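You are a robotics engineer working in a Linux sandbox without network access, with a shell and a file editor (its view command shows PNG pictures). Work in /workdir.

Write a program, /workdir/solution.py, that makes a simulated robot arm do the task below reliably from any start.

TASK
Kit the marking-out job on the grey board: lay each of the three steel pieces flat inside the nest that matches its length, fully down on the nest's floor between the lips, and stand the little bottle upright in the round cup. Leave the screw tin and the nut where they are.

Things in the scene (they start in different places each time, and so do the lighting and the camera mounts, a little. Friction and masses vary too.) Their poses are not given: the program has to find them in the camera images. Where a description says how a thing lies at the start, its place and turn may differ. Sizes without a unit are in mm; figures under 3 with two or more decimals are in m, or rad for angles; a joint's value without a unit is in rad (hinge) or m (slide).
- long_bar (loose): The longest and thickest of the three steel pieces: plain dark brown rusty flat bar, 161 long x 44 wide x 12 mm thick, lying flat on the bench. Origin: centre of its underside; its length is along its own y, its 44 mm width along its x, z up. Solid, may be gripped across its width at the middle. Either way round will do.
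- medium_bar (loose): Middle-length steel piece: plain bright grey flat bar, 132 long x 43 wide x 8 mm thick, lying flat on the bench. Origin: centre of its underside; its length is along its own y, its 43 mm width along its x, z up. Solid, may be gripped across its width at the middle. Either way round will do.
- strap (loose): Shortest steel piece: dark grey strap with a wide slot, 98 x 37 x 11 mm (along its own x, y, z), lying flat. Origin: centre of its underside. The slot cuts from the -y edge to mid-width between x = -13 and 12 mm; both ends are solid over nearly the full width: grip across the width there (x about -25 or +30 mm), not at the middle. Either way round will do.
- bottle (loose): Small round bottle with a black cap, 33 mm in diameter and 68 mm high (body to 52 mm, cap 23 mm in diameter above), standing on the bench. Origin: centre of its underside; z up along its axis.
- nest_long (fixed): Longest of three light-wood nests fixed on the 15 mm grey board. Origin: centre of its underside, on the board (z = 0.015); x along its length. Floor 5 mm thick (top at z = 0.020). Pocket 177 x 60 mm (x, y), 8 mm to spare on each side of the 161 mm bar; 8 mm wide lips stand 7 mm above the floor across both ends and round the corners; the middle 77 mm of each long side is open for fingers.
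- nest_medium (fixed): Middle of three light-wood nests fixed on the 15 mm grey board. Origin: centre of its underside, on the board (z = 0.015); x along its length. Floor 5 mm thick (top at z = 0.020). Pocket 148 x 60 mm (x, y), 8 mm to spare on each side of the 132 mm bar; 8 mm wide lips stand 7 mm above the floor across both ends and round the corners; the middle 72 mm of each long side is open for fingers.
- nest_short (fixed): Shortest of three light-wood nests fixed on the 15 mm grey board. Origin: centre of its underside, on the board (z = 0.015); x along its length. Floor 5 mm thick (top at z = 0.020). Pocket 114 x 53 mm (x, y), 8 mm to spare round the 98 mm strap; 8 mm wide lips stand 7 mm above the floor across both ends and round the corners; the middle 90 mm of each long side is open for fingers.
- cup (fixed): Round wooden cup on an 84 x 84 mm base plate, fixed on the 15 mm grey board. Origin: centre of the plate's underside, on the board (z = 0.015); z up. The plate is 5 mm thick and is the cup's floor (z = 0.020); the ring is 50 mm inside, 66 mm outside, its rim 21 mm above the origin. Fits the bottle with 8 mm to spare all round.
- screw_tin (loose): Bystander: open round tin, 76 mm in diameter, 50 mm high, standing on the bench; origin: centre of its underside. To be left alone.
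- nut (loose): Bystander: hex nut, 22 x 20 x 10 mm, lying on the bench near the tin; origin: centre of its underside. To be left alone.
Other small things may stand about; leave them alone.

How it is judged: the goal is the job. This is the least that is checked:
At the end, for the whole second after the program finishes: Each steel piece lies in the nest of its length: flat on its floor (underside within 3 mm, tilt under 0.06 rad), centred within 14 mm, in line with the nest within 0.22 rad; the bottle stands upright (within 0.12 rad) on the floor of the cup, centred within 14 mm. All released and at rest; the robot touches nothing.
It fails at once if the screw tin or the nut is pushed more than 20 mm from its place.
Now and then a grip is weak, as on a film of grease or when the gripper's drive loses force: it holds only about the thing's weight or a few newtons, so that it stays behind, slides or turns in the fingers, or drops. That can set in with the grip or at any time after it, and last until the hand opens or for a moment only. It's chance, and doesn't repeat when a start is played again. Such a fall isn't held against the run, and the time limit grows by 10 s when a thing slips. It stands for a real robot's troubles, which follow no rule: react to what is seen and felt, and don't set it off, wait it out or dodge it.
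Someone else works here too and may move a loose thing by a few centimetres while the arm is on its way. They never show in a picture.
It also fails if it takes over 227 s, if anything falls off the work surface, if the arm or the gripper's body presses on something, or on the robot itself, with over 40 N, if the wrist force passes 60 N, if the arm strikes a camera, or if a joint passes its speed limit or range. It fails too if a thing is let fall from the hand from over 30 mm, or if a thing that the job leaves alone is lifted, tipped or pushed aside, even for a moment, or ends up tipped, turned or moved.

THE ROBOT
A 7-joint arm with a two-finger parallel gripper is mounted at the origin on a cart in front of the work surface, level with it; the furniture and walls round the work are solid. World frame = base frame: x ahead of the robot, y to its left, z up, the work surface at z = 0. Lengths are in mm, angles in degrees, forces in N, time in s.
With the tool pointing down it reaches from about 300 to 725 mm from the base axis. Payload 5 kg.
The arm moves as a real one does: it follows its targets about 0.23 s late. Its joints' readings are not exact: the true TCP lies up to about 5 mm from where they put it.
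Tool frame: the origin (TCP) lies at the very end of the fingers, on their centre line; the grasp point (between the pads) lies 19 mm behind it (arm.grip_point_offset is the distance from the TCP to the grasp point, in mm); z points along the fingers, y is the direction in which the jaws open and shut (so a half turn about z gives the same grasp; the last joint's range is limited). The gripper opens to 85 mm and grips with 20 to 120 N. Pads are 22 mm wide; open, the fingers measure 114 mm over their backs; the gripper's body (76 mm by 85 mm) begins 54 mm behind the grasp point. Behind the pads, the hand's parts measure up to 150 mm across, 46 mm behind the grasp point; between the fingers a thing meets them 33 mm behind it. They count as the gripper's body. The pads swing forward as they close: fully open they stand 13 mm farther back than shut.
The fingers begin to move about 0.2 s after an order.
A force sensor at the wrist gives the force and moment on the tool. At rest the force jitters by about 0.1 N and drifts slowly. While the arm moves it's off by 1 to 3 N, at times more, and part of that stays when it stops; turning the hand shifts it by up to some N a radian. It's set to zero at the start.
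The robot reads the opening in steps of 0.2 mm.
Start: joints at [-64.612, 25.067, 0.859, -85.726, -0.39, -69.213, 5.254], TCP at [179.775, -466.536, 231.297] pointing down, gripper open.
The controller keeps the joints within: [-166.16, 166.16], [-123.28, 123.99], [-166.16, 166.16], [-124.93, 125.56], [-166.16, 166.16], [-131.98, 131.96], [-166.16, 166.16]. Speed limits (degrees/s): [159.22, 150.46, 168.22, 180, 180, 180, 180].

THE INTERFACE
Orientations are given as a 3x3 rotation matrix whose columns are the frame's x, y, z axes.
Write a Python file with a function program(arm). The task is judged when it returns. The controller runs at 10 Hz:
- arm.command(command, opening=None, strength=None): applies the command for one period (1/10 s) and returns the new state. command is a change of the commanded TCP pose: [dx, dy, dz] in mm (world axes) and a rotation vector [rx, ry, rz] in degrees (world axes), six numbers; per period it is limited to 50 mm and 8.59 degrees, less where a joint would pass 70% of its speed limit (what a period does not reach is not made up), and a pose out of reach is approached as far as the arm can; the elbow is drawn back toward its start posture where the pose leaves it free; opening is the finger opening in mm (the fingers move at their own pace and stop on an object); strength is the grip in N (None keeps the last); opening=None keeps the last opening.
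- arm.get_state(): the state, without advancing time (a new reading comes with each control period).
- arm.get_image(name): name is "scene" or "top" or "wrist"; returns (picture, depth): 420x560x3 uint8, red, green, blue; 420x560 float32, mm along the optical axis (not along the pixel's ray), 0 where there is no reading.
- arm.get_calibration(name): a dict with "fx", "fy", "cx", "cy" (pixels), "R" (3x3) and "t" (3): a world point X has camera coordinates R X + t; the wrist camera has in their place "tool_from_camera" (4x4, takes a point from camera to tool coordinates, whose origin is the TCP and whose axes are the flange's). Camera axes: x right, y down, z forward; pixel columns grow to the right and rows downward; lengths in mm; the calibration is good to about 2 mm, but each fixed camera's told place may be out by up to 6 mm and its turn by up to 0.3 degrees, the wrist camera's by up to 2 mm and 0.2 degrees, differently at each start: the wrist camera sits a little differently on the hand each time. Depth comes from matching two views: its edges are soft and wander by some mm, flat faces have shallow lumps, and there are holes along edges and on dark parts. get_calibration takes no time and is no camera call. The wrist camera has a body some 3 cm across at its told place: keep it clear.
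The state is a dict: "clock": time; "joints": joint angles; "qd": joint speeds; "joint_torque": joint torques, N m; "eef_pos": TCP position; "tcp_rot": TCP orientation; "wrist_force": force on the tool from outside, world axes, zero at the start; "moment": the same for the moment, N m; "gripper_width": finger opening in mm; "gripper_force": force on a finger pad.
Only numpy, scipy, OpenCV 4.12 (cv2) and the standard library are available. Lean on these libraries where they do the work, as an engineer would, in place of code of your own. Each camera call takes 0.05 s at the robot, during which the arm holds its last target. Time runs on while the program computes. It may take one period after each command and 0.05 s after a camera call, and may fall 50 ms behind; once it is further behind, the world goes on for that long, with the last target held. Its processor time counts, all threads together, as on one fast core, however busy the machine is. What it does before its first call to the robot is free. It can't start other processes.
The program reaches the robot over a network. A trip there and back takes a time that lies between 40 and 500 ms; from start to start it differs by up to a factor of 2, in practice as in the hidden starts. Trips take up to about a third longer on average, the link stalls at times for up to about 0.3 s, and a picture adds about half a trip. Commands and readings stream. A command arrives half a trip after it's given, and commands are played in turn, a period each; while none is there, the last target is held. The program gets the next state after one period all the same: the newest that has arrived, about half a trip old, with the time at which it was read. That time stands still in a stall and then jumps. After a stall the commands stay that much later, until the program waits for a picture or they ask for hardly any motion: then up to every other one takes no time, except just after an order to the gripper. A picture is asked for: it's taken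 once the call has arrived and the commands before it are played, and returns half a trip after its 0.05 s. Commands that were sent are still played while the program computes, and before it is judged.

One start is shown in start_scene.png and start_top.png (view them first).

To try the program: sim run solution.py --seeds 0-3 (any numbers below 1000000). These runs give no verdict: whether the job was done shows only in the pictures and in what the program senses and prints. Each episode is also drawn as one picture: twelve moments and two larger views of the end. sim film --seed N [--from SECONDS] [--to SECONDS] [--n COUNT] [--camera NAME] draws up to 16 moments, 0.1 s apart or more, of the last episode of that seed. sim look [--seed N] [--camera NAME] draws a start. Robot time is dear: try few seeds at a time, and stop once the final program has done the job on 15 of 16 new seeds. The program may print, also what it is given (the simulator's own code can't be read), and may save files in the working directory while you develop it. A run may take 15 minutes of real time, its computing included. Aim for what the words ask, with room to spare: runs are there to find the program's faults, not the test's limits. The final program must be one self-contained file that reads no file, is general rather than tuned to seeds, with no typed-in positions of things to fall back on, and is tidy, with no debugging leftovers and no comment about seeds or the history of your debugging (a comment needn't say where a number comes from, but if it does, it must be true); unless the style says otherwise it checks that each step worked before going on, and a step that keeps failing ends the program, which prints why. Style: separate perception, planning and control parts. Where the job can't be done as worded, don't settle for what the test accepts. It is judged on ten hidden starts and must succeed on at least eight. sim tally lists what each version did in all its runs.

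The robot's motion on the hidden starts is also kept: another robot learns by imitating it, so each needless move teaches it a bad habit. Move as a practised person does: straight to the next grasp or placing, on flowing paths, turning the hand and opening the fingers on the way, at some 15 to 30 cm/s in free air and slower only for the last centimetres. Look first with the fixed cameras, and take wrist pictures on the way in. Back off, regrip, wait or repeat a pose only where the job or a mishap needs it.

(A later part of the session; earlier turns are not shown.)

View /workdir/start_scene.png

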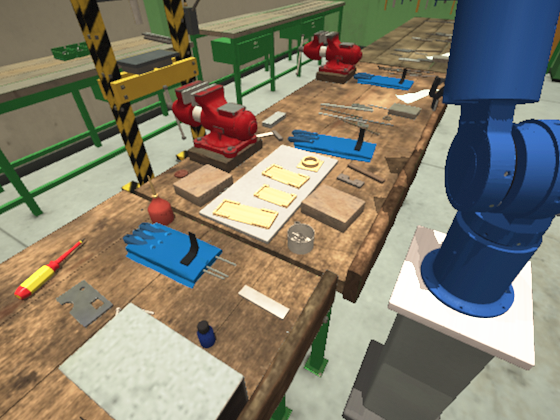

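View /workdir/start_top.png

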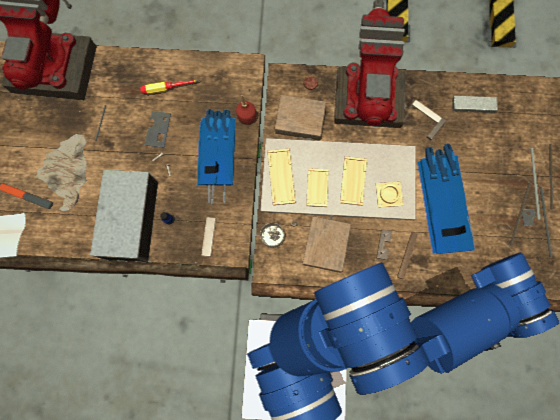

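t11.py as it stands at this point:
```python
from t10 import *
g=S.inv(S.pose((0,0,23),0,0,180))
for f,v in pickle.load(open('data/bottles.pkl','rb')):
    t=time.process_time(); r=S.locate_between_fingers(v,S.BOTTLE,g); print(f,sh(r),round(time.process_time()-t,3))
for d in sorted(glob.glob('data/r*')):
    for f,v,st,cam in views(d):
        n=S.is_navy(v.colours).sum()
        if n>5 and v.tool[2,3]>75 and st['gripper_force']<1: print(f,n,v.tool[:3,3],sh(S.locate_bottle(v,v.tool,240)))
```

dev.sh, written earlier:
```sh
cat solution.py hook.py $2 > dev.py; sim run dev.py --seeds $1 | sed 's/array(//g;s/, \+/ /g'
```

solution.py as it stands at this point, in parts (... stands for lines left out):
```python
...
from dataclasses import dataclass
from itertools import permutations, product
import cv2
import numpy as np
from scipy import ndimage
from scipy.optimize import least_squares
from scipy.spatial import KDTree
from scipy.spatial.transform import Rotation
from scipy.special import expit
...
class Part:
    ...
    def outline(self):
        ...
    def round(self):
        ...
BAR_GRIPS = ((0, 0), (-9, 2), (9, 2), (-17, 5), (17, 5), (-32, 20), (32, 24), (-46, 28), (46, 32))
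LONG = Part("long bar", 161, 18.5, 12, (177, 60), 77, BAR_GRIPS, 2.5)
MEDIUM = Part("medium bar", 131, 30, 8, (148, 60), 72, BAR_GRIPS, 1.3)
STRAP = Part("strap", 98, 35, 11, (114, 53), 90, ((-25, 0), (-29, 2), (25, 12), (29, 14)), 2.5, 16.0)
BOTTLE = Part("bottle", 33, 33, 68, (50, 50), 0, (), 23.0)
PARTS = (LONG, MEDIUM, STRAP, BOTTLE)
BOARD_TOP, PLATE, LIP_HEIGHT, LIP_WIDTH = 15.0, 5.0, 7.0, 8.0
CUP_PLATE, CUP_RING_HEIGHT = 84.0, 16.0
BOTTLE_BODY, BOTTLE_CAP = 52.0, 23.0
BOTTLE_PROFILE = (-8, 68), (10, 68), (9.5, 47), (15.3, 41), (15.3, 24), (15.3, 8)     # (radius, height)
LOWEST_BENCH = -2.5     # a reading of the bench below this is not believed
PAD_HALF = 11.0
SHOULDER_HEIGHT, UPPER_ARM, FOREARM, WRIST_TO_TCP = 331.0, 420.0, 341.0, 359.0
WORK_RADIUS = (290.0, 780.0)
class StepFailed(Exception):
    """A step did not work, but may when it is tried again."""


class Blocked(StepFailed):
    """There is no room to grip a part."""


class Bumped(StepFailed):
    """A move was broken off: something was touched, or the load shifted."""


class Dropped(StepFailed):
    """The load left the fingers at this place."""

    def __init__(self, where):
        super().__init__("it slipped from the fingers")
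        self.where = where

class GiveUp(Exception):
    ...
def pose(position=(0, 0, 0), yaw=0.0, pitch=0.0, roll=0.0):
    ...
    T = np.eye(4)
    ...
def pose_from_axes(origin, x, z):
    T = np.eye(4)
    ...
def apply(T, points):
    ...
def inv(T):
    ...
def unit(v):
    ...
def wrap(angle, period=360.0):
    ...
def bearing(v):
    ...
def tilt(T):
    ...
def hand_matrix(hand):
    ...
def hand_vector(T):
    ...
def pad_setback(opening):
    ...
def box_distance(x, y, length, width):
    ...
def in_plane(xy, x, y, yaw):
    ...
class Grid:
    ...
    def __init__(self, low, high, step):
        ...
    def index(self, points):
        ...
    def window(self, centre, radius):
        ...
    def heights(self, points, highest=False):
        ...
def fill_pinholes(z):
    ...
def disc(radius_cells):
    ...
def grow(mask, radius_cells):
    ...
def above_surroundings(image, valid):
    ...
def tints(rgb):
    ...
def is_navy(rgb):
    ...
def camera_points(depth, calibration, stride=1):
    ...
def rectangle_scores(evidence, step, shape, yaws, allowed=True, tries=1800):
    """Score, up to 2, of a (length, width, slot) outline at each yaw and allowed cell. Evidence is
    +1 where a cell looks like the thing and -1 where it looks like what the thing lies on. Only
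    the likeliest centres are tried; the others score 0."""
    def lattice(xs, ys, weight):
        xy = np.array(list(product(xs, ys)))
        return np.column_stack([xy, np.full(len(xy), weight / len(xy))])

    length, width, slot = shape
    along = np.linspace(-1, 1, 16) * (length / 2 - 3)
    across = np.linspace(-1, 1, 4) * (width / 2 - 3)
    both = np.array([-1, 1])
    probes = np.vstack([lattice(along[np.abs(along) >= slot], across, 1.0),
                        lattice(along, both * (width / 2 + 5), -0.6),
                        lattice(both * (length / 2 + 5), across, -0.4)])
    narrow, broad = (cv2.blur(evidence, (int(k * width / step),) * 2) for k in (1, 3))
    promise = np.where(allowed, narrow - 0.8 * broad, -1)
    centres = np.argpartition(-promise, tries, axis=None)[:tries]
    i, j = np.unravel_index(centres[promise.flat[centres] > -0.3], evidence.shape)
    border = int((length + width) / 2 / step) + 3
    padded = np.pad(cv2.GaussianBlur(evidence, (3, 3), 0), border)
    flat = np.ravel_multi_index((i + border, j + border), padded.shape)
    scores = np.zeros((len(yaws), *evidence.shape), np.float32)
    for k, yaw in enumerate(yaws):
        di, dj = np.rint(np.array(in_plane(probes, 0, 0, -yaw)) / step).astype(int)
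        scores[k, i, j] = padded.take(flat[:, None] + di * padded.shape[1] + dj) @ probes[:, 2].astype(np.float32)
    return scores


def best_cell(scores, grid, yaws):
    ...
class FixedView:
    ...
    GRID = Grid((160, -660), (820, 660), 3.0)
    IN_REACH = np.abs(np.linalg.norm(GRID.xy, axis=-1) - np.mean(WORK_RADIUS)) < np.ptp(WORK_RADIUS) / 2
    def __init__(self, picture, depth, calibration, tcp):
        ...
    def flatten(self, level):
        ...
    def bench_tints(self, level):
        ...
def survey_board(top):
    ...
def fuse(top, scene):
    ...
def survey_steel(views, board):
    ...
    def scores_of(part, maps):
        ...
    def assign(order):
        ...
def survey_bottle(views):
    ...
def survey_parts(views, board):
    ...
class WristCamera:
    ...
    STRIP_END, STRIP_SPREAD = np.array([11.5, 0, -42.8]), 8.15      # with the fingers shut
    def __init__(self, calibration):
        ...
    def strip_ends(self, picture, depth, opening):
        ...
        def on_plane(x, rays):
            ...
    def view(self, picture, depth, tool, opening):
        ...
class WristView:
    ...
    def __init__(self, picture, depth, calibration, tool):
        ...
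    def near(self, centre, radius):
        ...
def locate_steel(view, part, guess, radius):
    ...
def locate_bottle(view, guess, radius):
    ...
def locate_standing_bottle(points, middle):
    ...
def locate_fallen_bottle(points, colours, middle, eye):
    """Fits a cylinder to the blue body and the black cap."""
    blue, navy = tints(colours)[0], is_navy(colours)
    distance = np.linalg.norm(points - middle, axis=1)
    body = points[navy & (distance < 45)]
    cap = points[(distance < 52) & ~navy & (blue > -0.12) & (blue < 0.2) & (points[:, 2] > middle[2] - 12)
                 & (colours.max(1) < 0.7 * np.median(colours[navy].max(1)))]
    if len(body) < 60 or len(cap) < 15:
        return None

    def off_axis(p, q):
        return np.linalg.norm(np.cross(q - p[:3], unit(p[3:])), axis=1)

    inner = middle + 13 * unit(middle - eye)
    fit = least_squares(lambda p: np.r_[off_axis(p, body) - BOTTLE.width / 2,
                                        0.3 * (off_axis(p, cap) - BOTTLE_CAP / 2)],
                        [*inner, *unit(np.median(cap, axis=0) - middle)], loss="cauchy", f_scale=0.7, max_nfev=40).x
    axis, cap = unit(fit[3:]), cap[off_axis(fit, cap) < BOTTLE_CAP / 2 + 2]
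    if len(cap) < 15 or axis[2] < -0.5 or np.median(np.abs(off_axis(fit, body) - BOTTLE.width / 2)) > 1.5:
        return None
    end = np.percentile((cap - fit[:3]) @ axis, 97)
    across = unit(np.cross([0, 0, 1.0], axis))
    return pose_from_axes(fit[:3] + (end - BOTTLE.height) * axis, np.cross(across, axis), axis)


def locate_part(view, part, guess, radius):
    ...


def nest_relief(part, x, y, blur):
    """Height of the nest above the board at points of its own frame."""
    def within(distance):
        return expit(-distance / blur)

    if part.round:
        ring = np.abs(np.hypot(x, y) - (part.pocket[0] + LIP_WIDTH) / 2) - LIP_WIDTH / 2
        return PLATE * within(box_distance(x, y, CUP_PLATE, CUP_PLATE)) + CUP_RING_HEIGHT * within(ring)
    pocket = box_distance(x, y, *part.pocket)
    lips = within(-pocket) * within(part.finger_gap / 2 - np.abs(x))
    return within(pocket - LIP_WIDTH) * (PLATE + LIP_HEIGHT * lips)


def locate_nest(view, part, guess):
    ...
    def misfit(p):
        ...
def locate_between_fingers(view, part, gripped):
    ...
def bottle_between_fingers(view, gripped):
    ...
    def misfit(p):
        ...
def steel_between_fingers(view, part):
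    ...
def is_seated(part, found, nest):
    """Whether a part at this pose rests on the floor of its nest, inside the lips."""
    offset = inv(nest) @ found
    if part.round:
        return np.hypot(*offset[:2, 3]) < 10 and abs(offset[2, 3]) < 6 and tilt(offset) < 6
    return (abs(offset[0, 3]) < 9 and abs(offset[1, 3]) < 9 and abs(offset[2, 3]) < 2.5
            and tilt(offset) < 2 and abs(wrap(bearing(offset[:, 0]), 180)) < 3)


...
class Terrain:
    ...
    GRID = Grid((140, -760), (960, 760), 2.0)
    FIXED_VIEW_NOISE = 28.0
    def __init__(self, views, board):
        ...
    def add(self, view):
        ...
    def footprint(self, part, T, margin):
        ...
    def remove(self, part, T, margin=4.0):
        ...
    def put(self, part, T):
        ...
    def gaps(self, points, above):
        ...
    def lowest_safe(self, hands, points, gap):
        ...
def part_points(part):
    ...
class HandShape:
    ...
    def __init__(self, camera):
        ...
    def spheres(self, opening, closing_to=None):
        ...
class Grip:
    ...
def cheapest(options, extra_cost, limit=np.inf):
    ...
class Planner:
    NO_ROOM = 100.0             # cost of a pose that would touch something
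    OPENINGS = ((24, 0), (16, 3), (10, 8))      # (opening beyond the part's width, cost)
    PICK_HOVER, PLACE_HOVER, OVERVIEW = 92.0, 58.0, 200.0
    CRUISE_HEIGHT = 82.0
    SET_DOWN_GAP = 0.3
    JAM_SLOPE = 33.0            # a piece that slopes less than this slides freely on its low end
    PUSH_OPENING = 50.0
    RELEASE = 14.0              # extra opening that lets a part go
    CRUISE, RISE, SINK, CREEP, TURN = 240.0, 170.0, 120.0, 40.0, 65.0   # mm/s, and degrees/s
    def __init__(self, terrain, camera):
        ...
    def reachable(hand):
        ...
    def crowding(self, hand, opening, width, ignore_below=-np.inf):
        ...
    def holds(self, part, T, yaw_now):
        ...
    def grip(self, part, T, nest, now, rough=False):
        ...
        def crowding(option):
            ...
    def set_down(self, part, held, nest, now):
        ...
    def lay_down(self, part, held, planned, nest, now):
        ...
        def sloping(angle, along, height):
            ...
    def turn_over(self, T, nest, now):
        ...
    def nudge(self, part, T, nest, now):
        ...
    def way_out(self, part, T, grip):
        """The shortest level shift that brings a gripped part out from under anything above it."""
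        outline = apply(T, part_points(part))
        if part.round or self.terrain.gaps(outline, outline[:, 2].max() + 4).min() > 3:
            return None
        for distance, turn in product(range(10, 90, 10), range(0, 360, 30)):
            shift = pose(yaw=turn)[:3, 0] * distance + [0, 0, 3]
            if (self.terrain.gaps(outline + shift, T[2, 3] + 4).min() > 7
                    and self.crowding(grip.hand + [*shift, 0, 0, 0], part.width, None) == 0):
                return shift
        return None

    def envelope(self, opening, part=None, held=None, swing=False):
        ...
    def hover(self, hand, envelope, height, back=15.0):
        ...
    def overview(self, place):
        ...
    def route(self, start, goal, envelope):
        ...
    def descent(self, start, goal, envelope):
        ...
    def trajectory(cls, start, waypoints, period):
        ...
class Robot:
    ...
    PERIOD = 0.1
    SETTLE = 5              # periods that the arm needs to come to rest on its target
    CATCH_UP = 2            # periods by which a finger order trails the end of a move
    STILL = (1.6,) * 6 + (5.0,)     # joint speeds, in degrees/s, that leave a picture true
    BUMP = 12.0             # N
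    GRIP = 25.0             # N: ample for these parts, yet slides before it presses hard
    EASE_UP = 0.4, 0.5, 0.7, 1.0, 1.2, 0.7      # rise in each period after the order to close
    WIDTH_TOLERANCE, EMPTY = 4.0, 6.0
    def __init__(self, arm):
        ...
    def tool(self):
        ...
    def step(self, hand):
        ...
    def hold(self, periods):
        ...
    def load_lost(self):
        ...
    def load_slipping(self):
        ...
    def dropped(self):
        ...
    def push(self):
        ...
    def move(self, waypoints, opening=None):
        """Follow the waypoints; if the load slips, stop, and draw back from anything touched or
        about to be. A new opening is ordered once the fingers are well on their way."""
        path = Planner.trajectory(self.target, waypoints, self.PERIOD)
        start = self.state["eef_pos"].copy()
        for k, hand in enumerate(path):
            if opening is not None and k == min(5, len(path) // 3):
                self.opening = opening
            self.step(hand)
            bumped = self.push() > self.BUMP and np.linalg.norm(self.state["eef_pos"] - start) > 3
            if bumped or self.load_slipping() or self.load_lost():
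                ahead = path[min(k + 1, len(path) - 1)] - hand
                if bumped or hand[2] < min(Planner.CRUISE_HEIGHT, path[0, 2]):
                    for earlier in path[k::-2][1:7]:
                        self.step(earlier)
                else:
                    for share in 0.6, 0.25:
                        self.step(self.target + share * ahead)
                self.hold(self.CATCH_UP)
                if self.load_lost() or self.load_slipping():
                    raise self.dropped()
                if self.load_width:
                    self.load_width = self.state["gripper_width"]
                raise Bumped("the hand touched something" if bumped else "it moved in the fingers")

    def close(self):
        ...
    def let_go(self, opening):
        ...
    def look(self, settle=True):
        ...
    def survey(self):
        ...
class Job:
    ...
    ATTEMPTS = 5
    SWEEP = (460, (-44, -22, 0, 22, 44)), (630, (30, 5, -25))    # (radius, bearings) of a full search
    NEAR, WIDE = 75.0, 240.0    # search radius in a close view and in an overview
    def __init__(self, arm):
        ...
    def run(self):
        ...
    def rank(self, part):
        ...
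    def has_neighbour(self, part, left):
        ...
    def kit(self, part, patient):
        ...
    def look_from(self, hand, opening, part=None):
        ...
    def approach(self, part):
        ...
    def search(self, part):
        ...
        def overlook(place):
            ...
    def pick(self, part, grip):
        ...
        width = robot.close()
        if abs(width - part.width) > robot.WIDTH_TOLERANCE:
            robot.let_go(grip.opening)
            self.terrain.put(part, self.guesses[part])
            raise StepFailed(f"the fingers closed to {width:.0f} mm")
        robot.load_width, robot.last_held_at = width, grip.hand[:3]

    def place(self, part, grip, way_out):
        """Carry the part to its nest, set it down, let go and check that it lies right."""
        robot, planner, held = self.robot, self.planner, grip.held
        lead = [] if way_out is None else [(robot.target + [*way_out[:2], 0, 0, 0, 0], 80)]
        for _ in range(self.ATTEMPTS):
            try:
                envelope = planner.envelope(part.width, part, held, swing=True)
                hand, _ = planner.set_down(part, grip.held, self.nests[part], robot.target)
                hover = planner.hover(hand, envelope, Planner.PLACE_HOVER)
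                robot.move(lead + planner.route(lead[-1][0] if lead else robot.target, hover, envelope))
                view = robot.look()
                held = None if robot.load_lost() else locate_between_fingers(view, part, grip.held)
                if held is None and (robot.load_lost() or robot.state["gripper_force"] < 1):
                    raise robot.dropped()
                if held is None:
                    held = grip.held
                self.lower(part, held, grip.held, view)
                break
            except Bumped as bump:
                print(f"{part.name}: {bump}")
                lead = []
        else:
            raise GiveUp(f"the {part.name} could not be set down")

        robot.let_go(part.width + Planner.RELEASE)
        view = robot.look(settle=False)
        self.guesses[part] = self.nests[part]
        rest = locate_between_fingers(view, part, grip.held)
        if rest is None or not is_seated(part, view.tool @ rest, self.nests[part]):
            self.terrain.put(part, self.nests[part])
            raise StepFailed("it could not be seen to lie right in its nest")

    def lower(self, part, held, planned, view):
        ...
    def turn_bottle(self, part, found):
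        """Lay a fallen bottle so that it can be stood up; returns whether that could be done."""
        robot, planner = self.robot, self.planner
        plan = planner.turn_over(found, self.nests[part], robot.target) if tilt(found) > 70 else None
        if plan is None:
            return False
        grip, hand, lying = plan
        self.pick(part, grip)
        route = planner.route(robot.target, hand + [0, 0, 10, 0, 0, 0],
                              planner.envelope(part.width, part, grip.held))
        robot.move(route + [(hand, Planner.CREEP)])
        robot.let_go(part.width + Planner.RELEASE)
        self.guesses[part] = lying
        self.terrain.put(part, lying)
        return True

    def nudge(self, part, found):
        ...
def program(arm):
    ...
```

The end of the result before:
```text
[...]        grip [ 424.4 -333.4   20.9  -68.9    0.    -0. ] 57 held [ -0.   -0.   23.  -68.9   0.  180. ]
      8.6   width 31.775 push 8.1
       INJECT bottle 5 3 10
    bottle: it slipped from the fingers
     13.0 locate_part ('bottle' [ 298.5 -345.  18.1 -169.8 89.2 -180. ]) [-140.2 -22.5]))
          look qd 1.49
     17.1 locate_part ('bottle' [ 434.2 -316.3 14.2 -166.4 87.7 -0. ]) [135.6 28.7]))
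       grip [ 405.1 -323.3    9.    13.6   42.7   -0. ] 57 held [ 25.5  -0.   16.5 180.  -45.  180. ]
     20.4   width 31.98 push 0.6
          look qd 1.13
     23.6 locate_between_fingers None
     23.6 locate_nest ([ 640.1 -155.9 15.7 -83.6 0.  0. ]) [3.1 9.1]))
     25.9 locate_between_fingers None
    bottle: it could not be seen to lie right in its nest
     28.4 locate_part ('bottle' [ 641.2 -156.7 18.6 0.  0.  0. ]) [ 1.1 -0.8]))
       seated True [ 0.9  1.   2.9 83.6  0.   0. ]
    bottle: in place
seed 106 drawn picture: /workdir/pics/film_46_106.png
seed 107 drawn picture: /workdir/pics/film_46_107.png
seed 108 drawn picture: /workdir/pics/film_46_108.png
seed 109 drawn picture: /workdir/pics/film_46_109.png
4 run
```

```bash
cd /workdir && cat > e11.py <<'E'
exec(open('ed.py').read())
between('class Bumped','class Dropped','''class Interrupted(StepFailed):
    """A step was broken off, and whatever was in the fingers is still there."""


''')
rep('raise Bumped(','raise Interrupted(')
between('    def place(self','        if part.round:\n            hand, _ = planner.set_down(part, held','''    def persist(self, part, step):
        """Repeat a step that is made with the part in the fingers until it goes through."""
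        for attempt in range(1, self.ATTEMPTS + 1):
            try:
                return step()
            except Interrupted as failure:
                print(f"{part.name}: {failure}")
                if attempt == self.ATTEMPTS:
                    raise GiveUp(f"the {part.name} could not be set down: {failure}") from failure

    def place(self, part, grip, way_out):
        """Carry the part to its nest, set it down, let go and check that it lies right."""
        robot, planner, held = self.robot, self.planner, grip.held

        def deliver():
            nonlocal held, way_out
            lead = [] if way_out is None else [(robot.target + [*way_out, 0, 0, 0, 0], 80)]
            way_out = None
            envelope = planner.envelope(part.width, part, held, swing=True)
            hand, _ = planner.set_down(part, grip.held, self.nests[part], robot.target)
            hover = planner.hover(hand, envelope, Planner.PLACE_HOVER)
            robot.move(lead + planner.route(lead[0][0] if lead else robot.target, hover, envelope))
            view = robot.look()
            seen = locate_between_fingers(view, part, grip.held)
            if robot.load_lost() or (seen is None and robot.state["gripper_force"] < 1):
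                raise robot.dropped()
            held = grip.held if seen is None else seen
            self.lower(part, held, grip.held, view)

        self.persist(part, deliver)
        robot.let_go(part.width + Planner.RELEASE)
        view = robot.look(settle=False)
        self.guesses[part] = self.nests[part]
        rest = locate_between_fingers(view, part, grip.held)
        if rest is None or not is_seated(part, view.tool @ rest, self.nests[part]):
            self.terrain.put(part, self.nests[part])
            raise StepFailed("it could not be seen to lie right in its nest")

    def lower(self, part, held, planned, view):
        """Find the nest exactly in this view and bring the held part down into it."""
        robot, planner = self.robot, self.planner
        nest = locate_nest(view, part, self.nests[part])
        if nest is None:
            raise Interrupted("its nest could not be made out")
        self.nests[part] = nest
''')
rep('''        route = planner.route(robot.target, hand + [0, 0, 10, 0, 0, 0],
                              planner.envelope(part.width, part, grip.held))
        robot.move(route + [(hand, Planner.CREEP)])
''','''        above, envelope = hand + [0, 0, 10, 0, 0, 0], planner.envelope(part.width, part, grip.held)
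        self.persist(part, lambda: robot.move(planner.route(robot.target, above, envelope)
                                              + [(hand, Planner.CREEP)]))
''')
rep("                return shift\n","                return shift[:2]\n")
rep('''        scores[k, i, j] = padded.take(flat[:, None] + di * padded.shape[1] + dj) @ probes[:, 2].astype(np.float32)
''','''        scores[k, i, j] = padded.take(flat[:, None] + di * padded.shape[1] + dj) @ weights
''')
rep('''    scores = np.zeros((len(yaws), *evidence.shape), np.float32)
''','''    scores, weights = np.zeros((len(yaws), *evidence.shape), np.float32), np.float32(probes[:, 2])
''')
save()
E
python e11.py; awk 'length>110{print FILENAME":"FNR": "$0}' solution.py; python -m pyflakes solution.py; grep -n -i "seed\|debug" solution.py; sed -n '/^class Job/,$p' solution.py | head -75
```

```text
solution.py:527:                         [*inner, *unit(np.median(cap, axis=0) - middle)], loss="cauchy", f_scale=0.7, max_nfev=40).x
class Job:
    """Takes each part to its nest, and tries again after a mishap."""

    ATTEMPTS = 5
    SWEEP = (460, (-44, -22, 0, 22, 44)), (630, (30, 5, -25))    # (radius, bearings) of a full search
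    NEAR, WIDE = 75.0, 240.0    # search radius in a close view and in an overview

    def __init__(self, arm):
        self.robot = Robot(arm)
        views = self.robot.survey()
        self.board, self.nests = survey_board(views[0])
        self.guesses = survey_parts(views, self.board)
        self.terrain = Terrain(views, self.board)
        self.planner = Planner(self.terrain, self.robot.camera.eye)
        self.lost = {}          # where to start looking for parts that have gone astray
        if BOTTLE in self.guesses:
            self.terrain.put(BOTTLE, self.guesses[BOTTLE])

    def run(self):
        left, failures = list(PARTS), dict.fromkeys(PARTS, 0)
        postponed = dict.fromkeys(PARTS, 0)
        while left:
            part = min(left, key=lambda p: (postponed[p], failures[p] == 0, self.rank(p)))
            try:
                self.kit(part, patient=not postponed[part] and self.has_neighbour(part, left))
                left.remove(part)
                print(f"{part.name}: in place")
            except StepFailed as failure:
                print(f"{part.name}: {failure}")
                failures[part] += 1
                postponed[part] += isinstance(failure, Blocked)
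                if failures[part] == self.ATTEMPTS:
                    raise GiveUp(f"the {part.name} failed {self.ATTEMPTS} times: {failure}") from failure
        self.robot.move([(self.robot.target + [0, 0, 70, 0, 0, 0], Planner.RISE)])

    def rank(self, part):
        """The nearest first, but the bottle late, since in its cup it would stand in the way."""
        if part not in self.guesses:
            return np.inf
        return np.linalg.norm(self.guesses[part][:2, 3] - self.robot.target[:2]) + 1000 * part.round

    def has_neighbour(self, part, left):
        """Whether another part that is still to be moved lies close to this one."""
        places = {p: T[:2, 3] for p, T in self.guesses.items() if p in left}
        return part in places and sum(np.linalg.norm(xy - places[part]) < 90 for xy in places.values()) > 1

    def kit(self, part, patient):
        """Put one part in its nest. One that cannot be gripped where it is waits for its neighbour
        to go if patient, and is otherwise moved to where it can."""
        found = self.approach(part)
        if not is_seated(part, found, self.nests[part]):
            try:
                grip = self.planner.grip(part, found, self.nests[part], self.robot.target)
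                make_room = self.turn_bottle if part.round else self.nudge
                if grip is None and not patient and make_room(part, found):
                    found = self.approach(part)
                    grip = self.planner.grip(part, found, self.nests[part], self.robot.target)
                if grip is None:
                    self.terrain.put(part, found)
                    raise Blocked("there is no room to grip it")
                self.pick(part, grip)
                self.place(part, grip, self.planner.way_out(part, found, grip))
            except Dropped as drop:
                if part.round or np.linalg.norm(drop.where[:2] - grip.hand[:2]) > 30:
                    self.lost[part] = drop.where
                raise
        self.terrain.put(part, self.nests[part])

    def look_from(self, hand, opening, part=None):
        """Go to this pose with empty fingers, take a picture and bring the map up to date,
        forgetting where the given part was thought to be."""
        envelope = self.planner.envelope(opening)
        self.robot.move(self.planner.route(self.robot.target, hand, envelope), opening)
        view = self.robot.look()
        if part is not None:
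```

```bash
cd /workdir && cat > e12.py <<'E'
exec(open('ed.py').read())
rep("    inner = middle + 13 * unit(middle - eye)\n","    start = np.r_[middle + 13 * unit(middle - eye), unit(np.median(cap, axis=0) - middle)]\n")
rep("[*inner, *unit(np.median(cap, axis=0) - middle)], loss","start, loss")
save()
E
python e12.py; python t11.py | grep -c None; sim run solution.py --seeds 200-203
```

```text
9
seed 200: ran (61.66 s, 1.27 s of it while the program computed)
  peaks (forces smoothed over 0.04 s; joint_speed as a share of its limit): {'wrist_N': 20.1, 'joint_speed': 0.25}
  printed:
    long bar: it slipped from the fingers
    long bar: it slipped from the fingers
    long bar: in place
    medium bar: in place
    strap: in place
    bottle: in place
seed 201: ran (49.57 s, 1.16 s of it while the program computed)
  peaks (forces smoothed over 0.04 s; joint_speed as a share of its limit): {'wrist_N': 17.93, 'joint_speed': 0.21}
  printed:
    strap: in place
    long bar: in place
    medium bar: in place
    bottle: in place
seed 202: ran (51.36 s, 1.28 s of it while the program computed)
  peaks (forces smoothed over 0.04 s; joint_speed as a share of its limit): {'wrist_N': 17.11, 'joint_speed': 0.33}
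  printed:
    long bar: in place
    strap: in place
    medium bar: in place
    bottle: in place
seed 203: ran (48.03 s, 1.39 s of it while the program computed)
  peaks (forces smoothed over 0.04 s; joint_speed as a share of its limit): {'wrist_N': 16.53, 'joint_speed': 0.23}; upsets: ['long_bar was moved 23 mm at 3.1 s']
  printed:
    strap: in place
    medium bar: in place
    long bar: in place
    bottle: in place
seed 200 drawn, picture: /workdir/pics/film_50_200.png
seed 201 drawn, picture: /workdir/pics/film_50_201.png
seed 202 drawn, picture: /workdir/pics/film_50_202.png
seed 203 drawn, picture: /workdir/pics/film_50_203.png
4 run
```

View /workdir/pics/film_50_200.png

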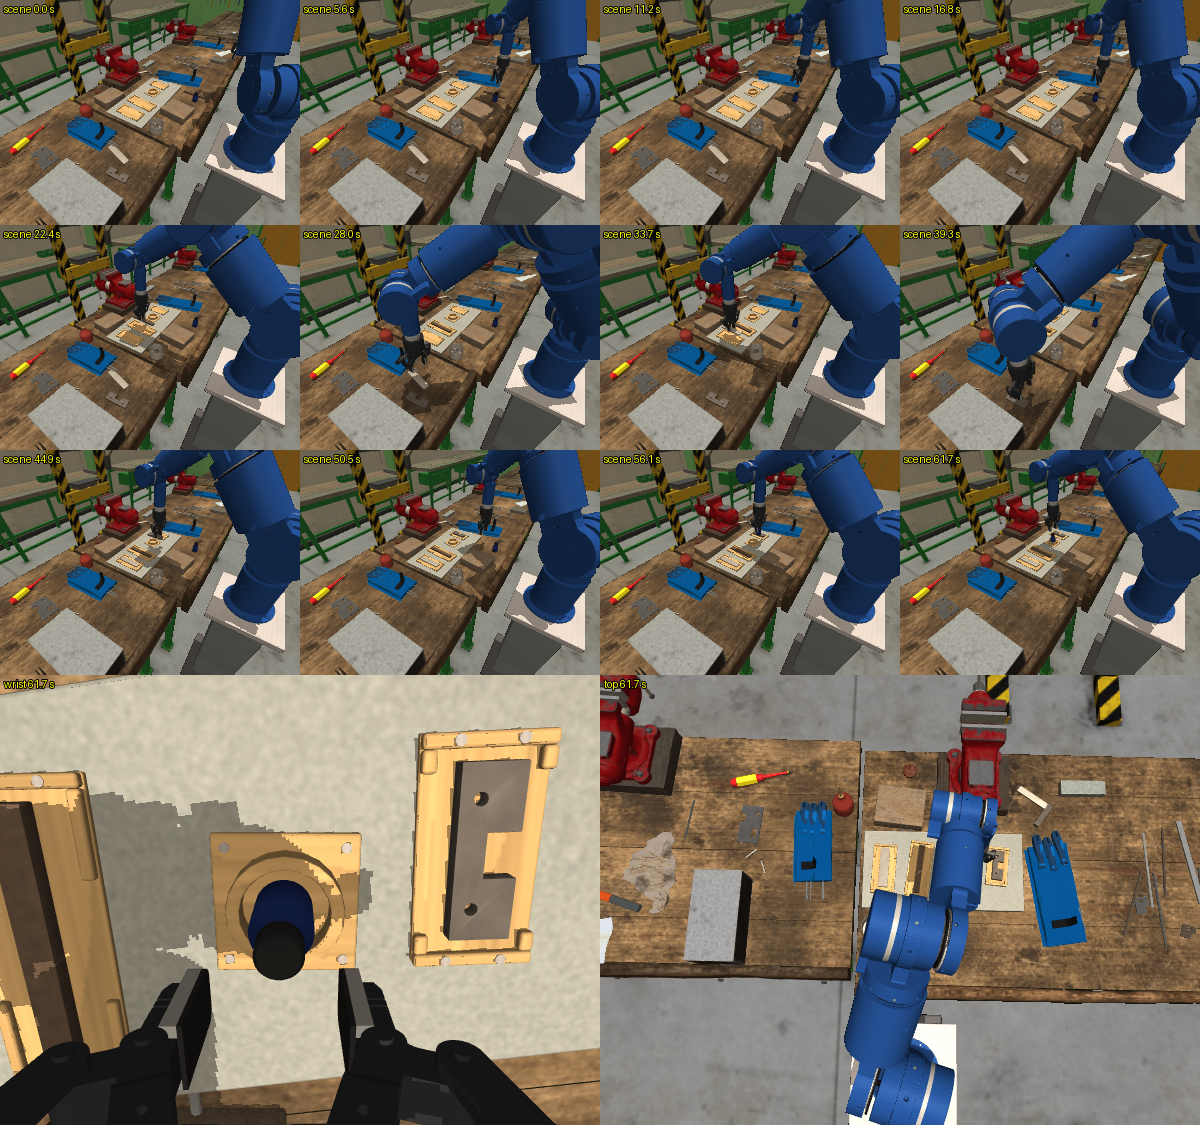

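```bash
cd /workdir && sim film --seed 200 --from 5 --to 20 --n 16 --camera wrist
```

```bash
cd /workdir && sim run solution.py --seeds 204-207
```

```text
picture: /workdir/pics/part_1_200.png
```

```text
seed 204: ran (56.13 s, 1.52 s of it while the program computed)
  peaks (forces smoothed over 0.04 s; joint_speed as a share of its limit): {'wrist_N': 32.14, 'joint_speed': 0.26}
  printed:
    medium bar: in place
    long bar: in place
    strap: it slipped from the fingers
    strap: it slipped from the fingers
    strap: in place
    bottle: in place
seed 205: ran (47.31 s, 1.4 s of it while the program computed)
  peaks (forces smoothed over 0.04 s; joint_speed as a share of its limit): {'wrist_N': 19.18, 'joint_speed': 0.24}; upsets: ['long_bar was moved 21 mm at 23.4 s']
  printed:
    medium bar: in place
    strap: in place
    long bar: in place
    bottle: in place
seed 206: ran (54.69 s, 1.24 s of it while the program computed)
  peaks (forces smoothed over 0.04 s; joint_speed as a share of its limit): {'wrist_N': 16.77, 'joint_speed': 0.26}; upsets: ['long_bar was moved 22 mm at 2.8 s']
  printed:
    long bar: in place
    strap: it slipped from the fingers
    strap: in place
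    medium bar: in place
    bottle: in place
seed 207: ran (58.42 s, 1.74 s of it while the program computed)
  peaks (forces smoothed over 0.04 s; joint_speed as a share of its limit): {'wrist_N': 19.09, 'joint_speed': 0.25}; upsets: ['long_bar was moved 16 mm at 2.0 s']
  printed:
    medium bar: in place
    long bar: it is not where it was expected
    long bar: in place
    strap: in place
    bottle: in place
seed 204 drawn, picture: /workdir/pics/film_54_204.png
seed 205 drawn, picture: /workdir/pics/film_54_205.png
seed 206 drawn, picture: /workdir/pics/film_54_206.png
seed 207 drawn, picture: /workdir/pics/film_54_207.png
4 run
```

View /workdir/pics/part_1_200.png

```bash
cd /workdir && sim film --seed 207 --from 0 --to 24 --n 16 --camera wrist
```

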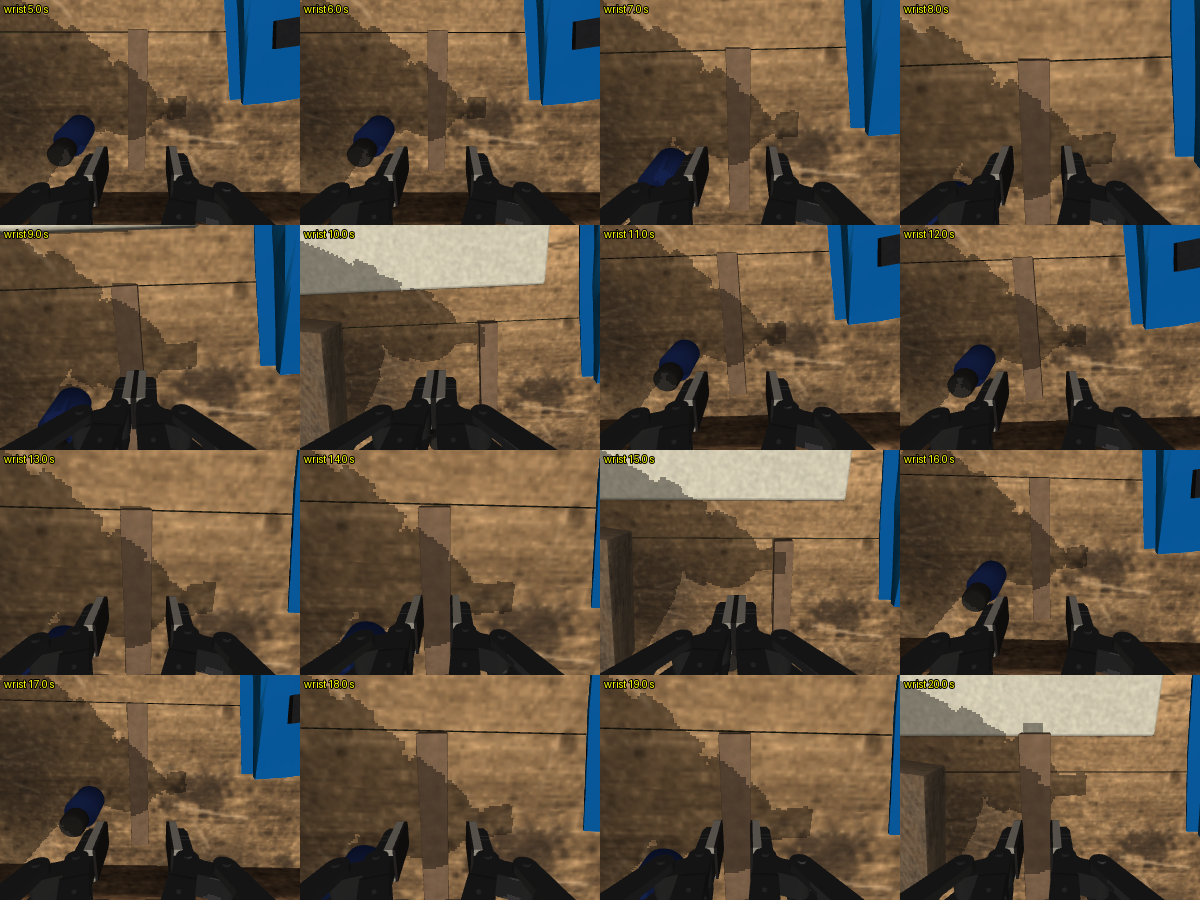

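```text
picture: /workdir/pics/part_2_207.png
```

View /workdir/pics/part_2_207.png

```bash
cd /workdir && bash dev.sh 204,207 | grep -v "nest\|between"
```

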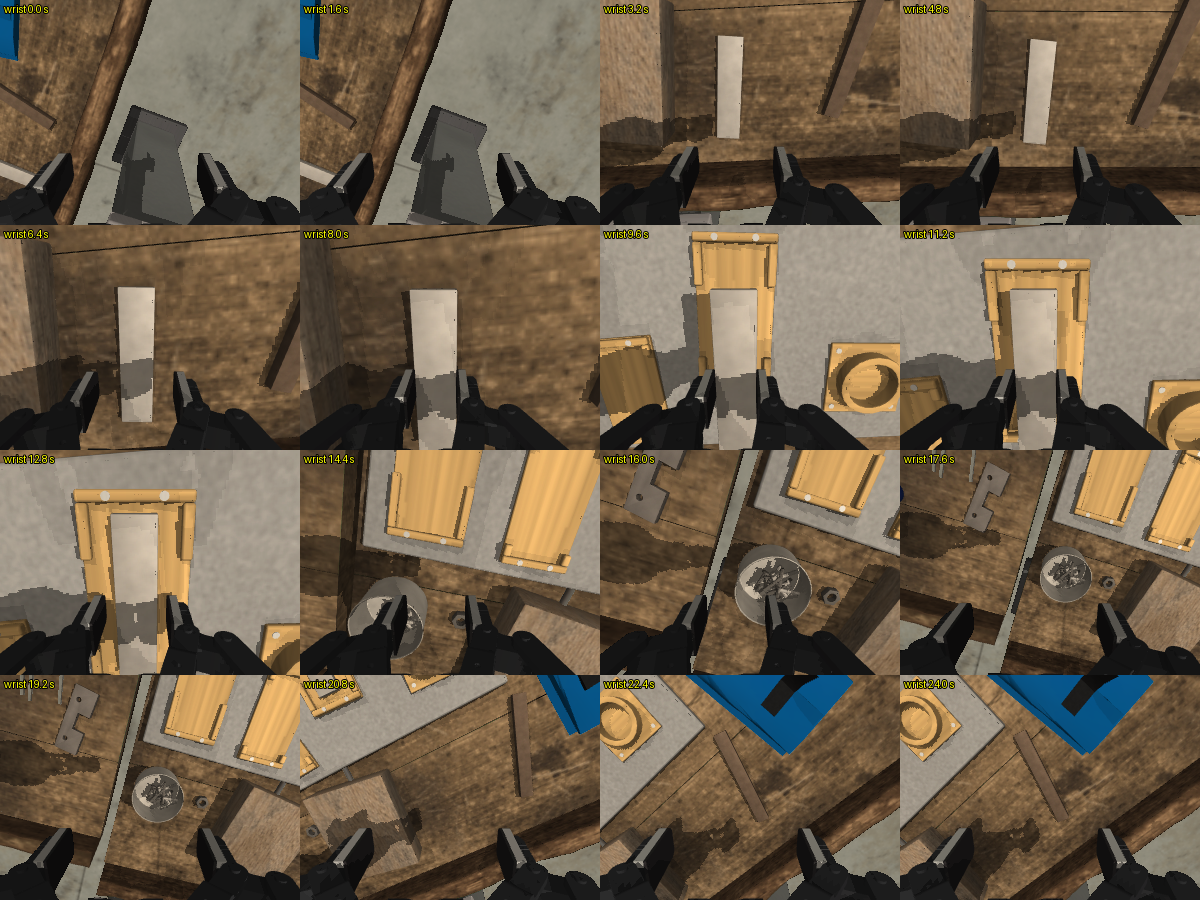

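```text
seed 204: ran (47.23 s 1.89 s of it while the program computed)
  peaks (forces smoothed over 0.04 s; joint_speed as a share of its limit): {'wrist_N': 13.51 'joint_speed': 0.26}
  printed:
    data/r21117
          look qd 1.84
      5.9 locate_part ('medium bar' [ 401.  -329.2 -1.6 -6.1 0.  0. ]) [-8.  0.8]))
       grip [ 401.  -329.2   -1.1   -6.1    0.    -0. ] 54 held [   0.    -0.     0.5    0.     0.  -180. ]
      8.1   width 28.905 push 2.7
       seated True [ 1.5 -0.3  0.3  0.1  0.5 -0. ]
    medium bar: in place
     15.2 locate_part ('long bar' [ 391.9 -241.  -1.  -2.9 0.  0. ]) [-11.1 -1. ]))
       grip [ 391.9 -241.     1.4   -2.9    0.    -0. ] 42.5 held [   0.    -0.     2.4    0.     0.  -180. ]
     17.3   width 19.064999999999998 push 7.2
       seated True [ 0.7 -0.3  0.3  0.   0.3  0. ]
    long bar: in place
     25.2 locate_part ('strap' [490.9 233.  -1.4 6.1 0.  0. ]) [-8.1 2. ]))
       grip [466.1 230.3  -0.2   6.1   0.   -0. ] 59 held [  25.    -0.     1.2    0.     0.  -180. ]
     27.4   width 33.825 push 11.9
          look qd 1.25
       seated True [ 0.2 -0.3  0.2 -0.   0.3  0. ]
    strap: in place
     37.0 locate_part ('bottle' [515.3 313.2 -2.2 0.  0.  0. ]) [4.3 4.2]))
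       grip [515.3 313.2  20.8  -9.3   0.   -0. ] 57 held [  0.   -0.   23.   -9.3   0.  180. ]
     39.2   width 31.775 push 13.5
       seated True [ 0.1 -0.7 -0.  -0.  -0.1 -0.1]
    bottle: in place
seed 207: ran (59.65 s 3.09 s of it while the program computed)
  peaks (forces smoothed over 0.04 s; joint_speed as a share of its limit): {'wrist_N': 19.22 'joint_speed': 0.25}; upsets: ['long_bar was moved 16 mm at 2.8 s']
  printed:
    data/r9434
          look qd 2.82
      6.0 locate_part ('medium bar' [ 367.7 -212.9 -0.7 -6.1 0.  0. ]) [0.7 3.1]))
       grip [ 367.7 -212.9   -0.2   -6.1    0.    -0. ] 54 held [   0.    -0.     0.5    0.     0.  -180. ]
      8.3   width 28.905 push 2.6
       seated True [ 0.7 -0.7  0.5 -0.   0.4 -0. ]
    medium bar: in place
          look qd 1.57
     16.5 locate_part ('long bar' None None)
    long bar: it is not where it was expected
     18.3 locate_part ('long bar' None None)
          look qd 2.13
     24.6 locate_part ('long bar' [ 403.5 -363.5 -0.9 -16.1 0.  0. ]) [-2.5 -0.5]))
     26.4 locate_part ('long bar' [ 404.5 -363.2 -1.6 -16.2 0.  0. ]) [1.  0.3]))
       grip [ 404.5 -363.2    0.7  -16.2    0.    -0. ] 42.5 held [   0.    -0.     2.4    0.     0.  -180. ]
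     28.5   width 19.064999999999998 push 15.4
       seated True [ 0.7 -2.8  0.4 -0.2  0.2 -0.1]
    long bar: in place
     37.0 locate_part ('strap' [507.2 246.  -1.  -10.9 0.  0. ]) [5.2 0. ]))
       grip [482.6 250.7   0.2 -10.9   0.   -0. ] 59 held [  25.    -0.     1.2    0.     0.  -180. ]
     39.1   width 33.825 push 14.1
       seated True [ 0.8 -1.2 -0.1 -0.   0.2 -0.1]
    strap: in place
     47.9 locate_part ('bottle' [477.  383.5 -2.1 0.  0.  0. ]) [14.  5.5]))
       grip [477.  383.5  20.9   1.4   0.   -0. ] 57 held [  0.   -0.   23.    1.4   0.  180. ]
     50.0   width 31.775 push 10.0
          look qd 1.52
       seated True [-0.1  0.3 -0.5 45.  -0.   0.1]
    bottle: in place
seed 204 drawn picture: /workdir/pics/film_56_204.png
seed 207 drawn picture: /workdir/pics/film_56_207.png
2 run
```

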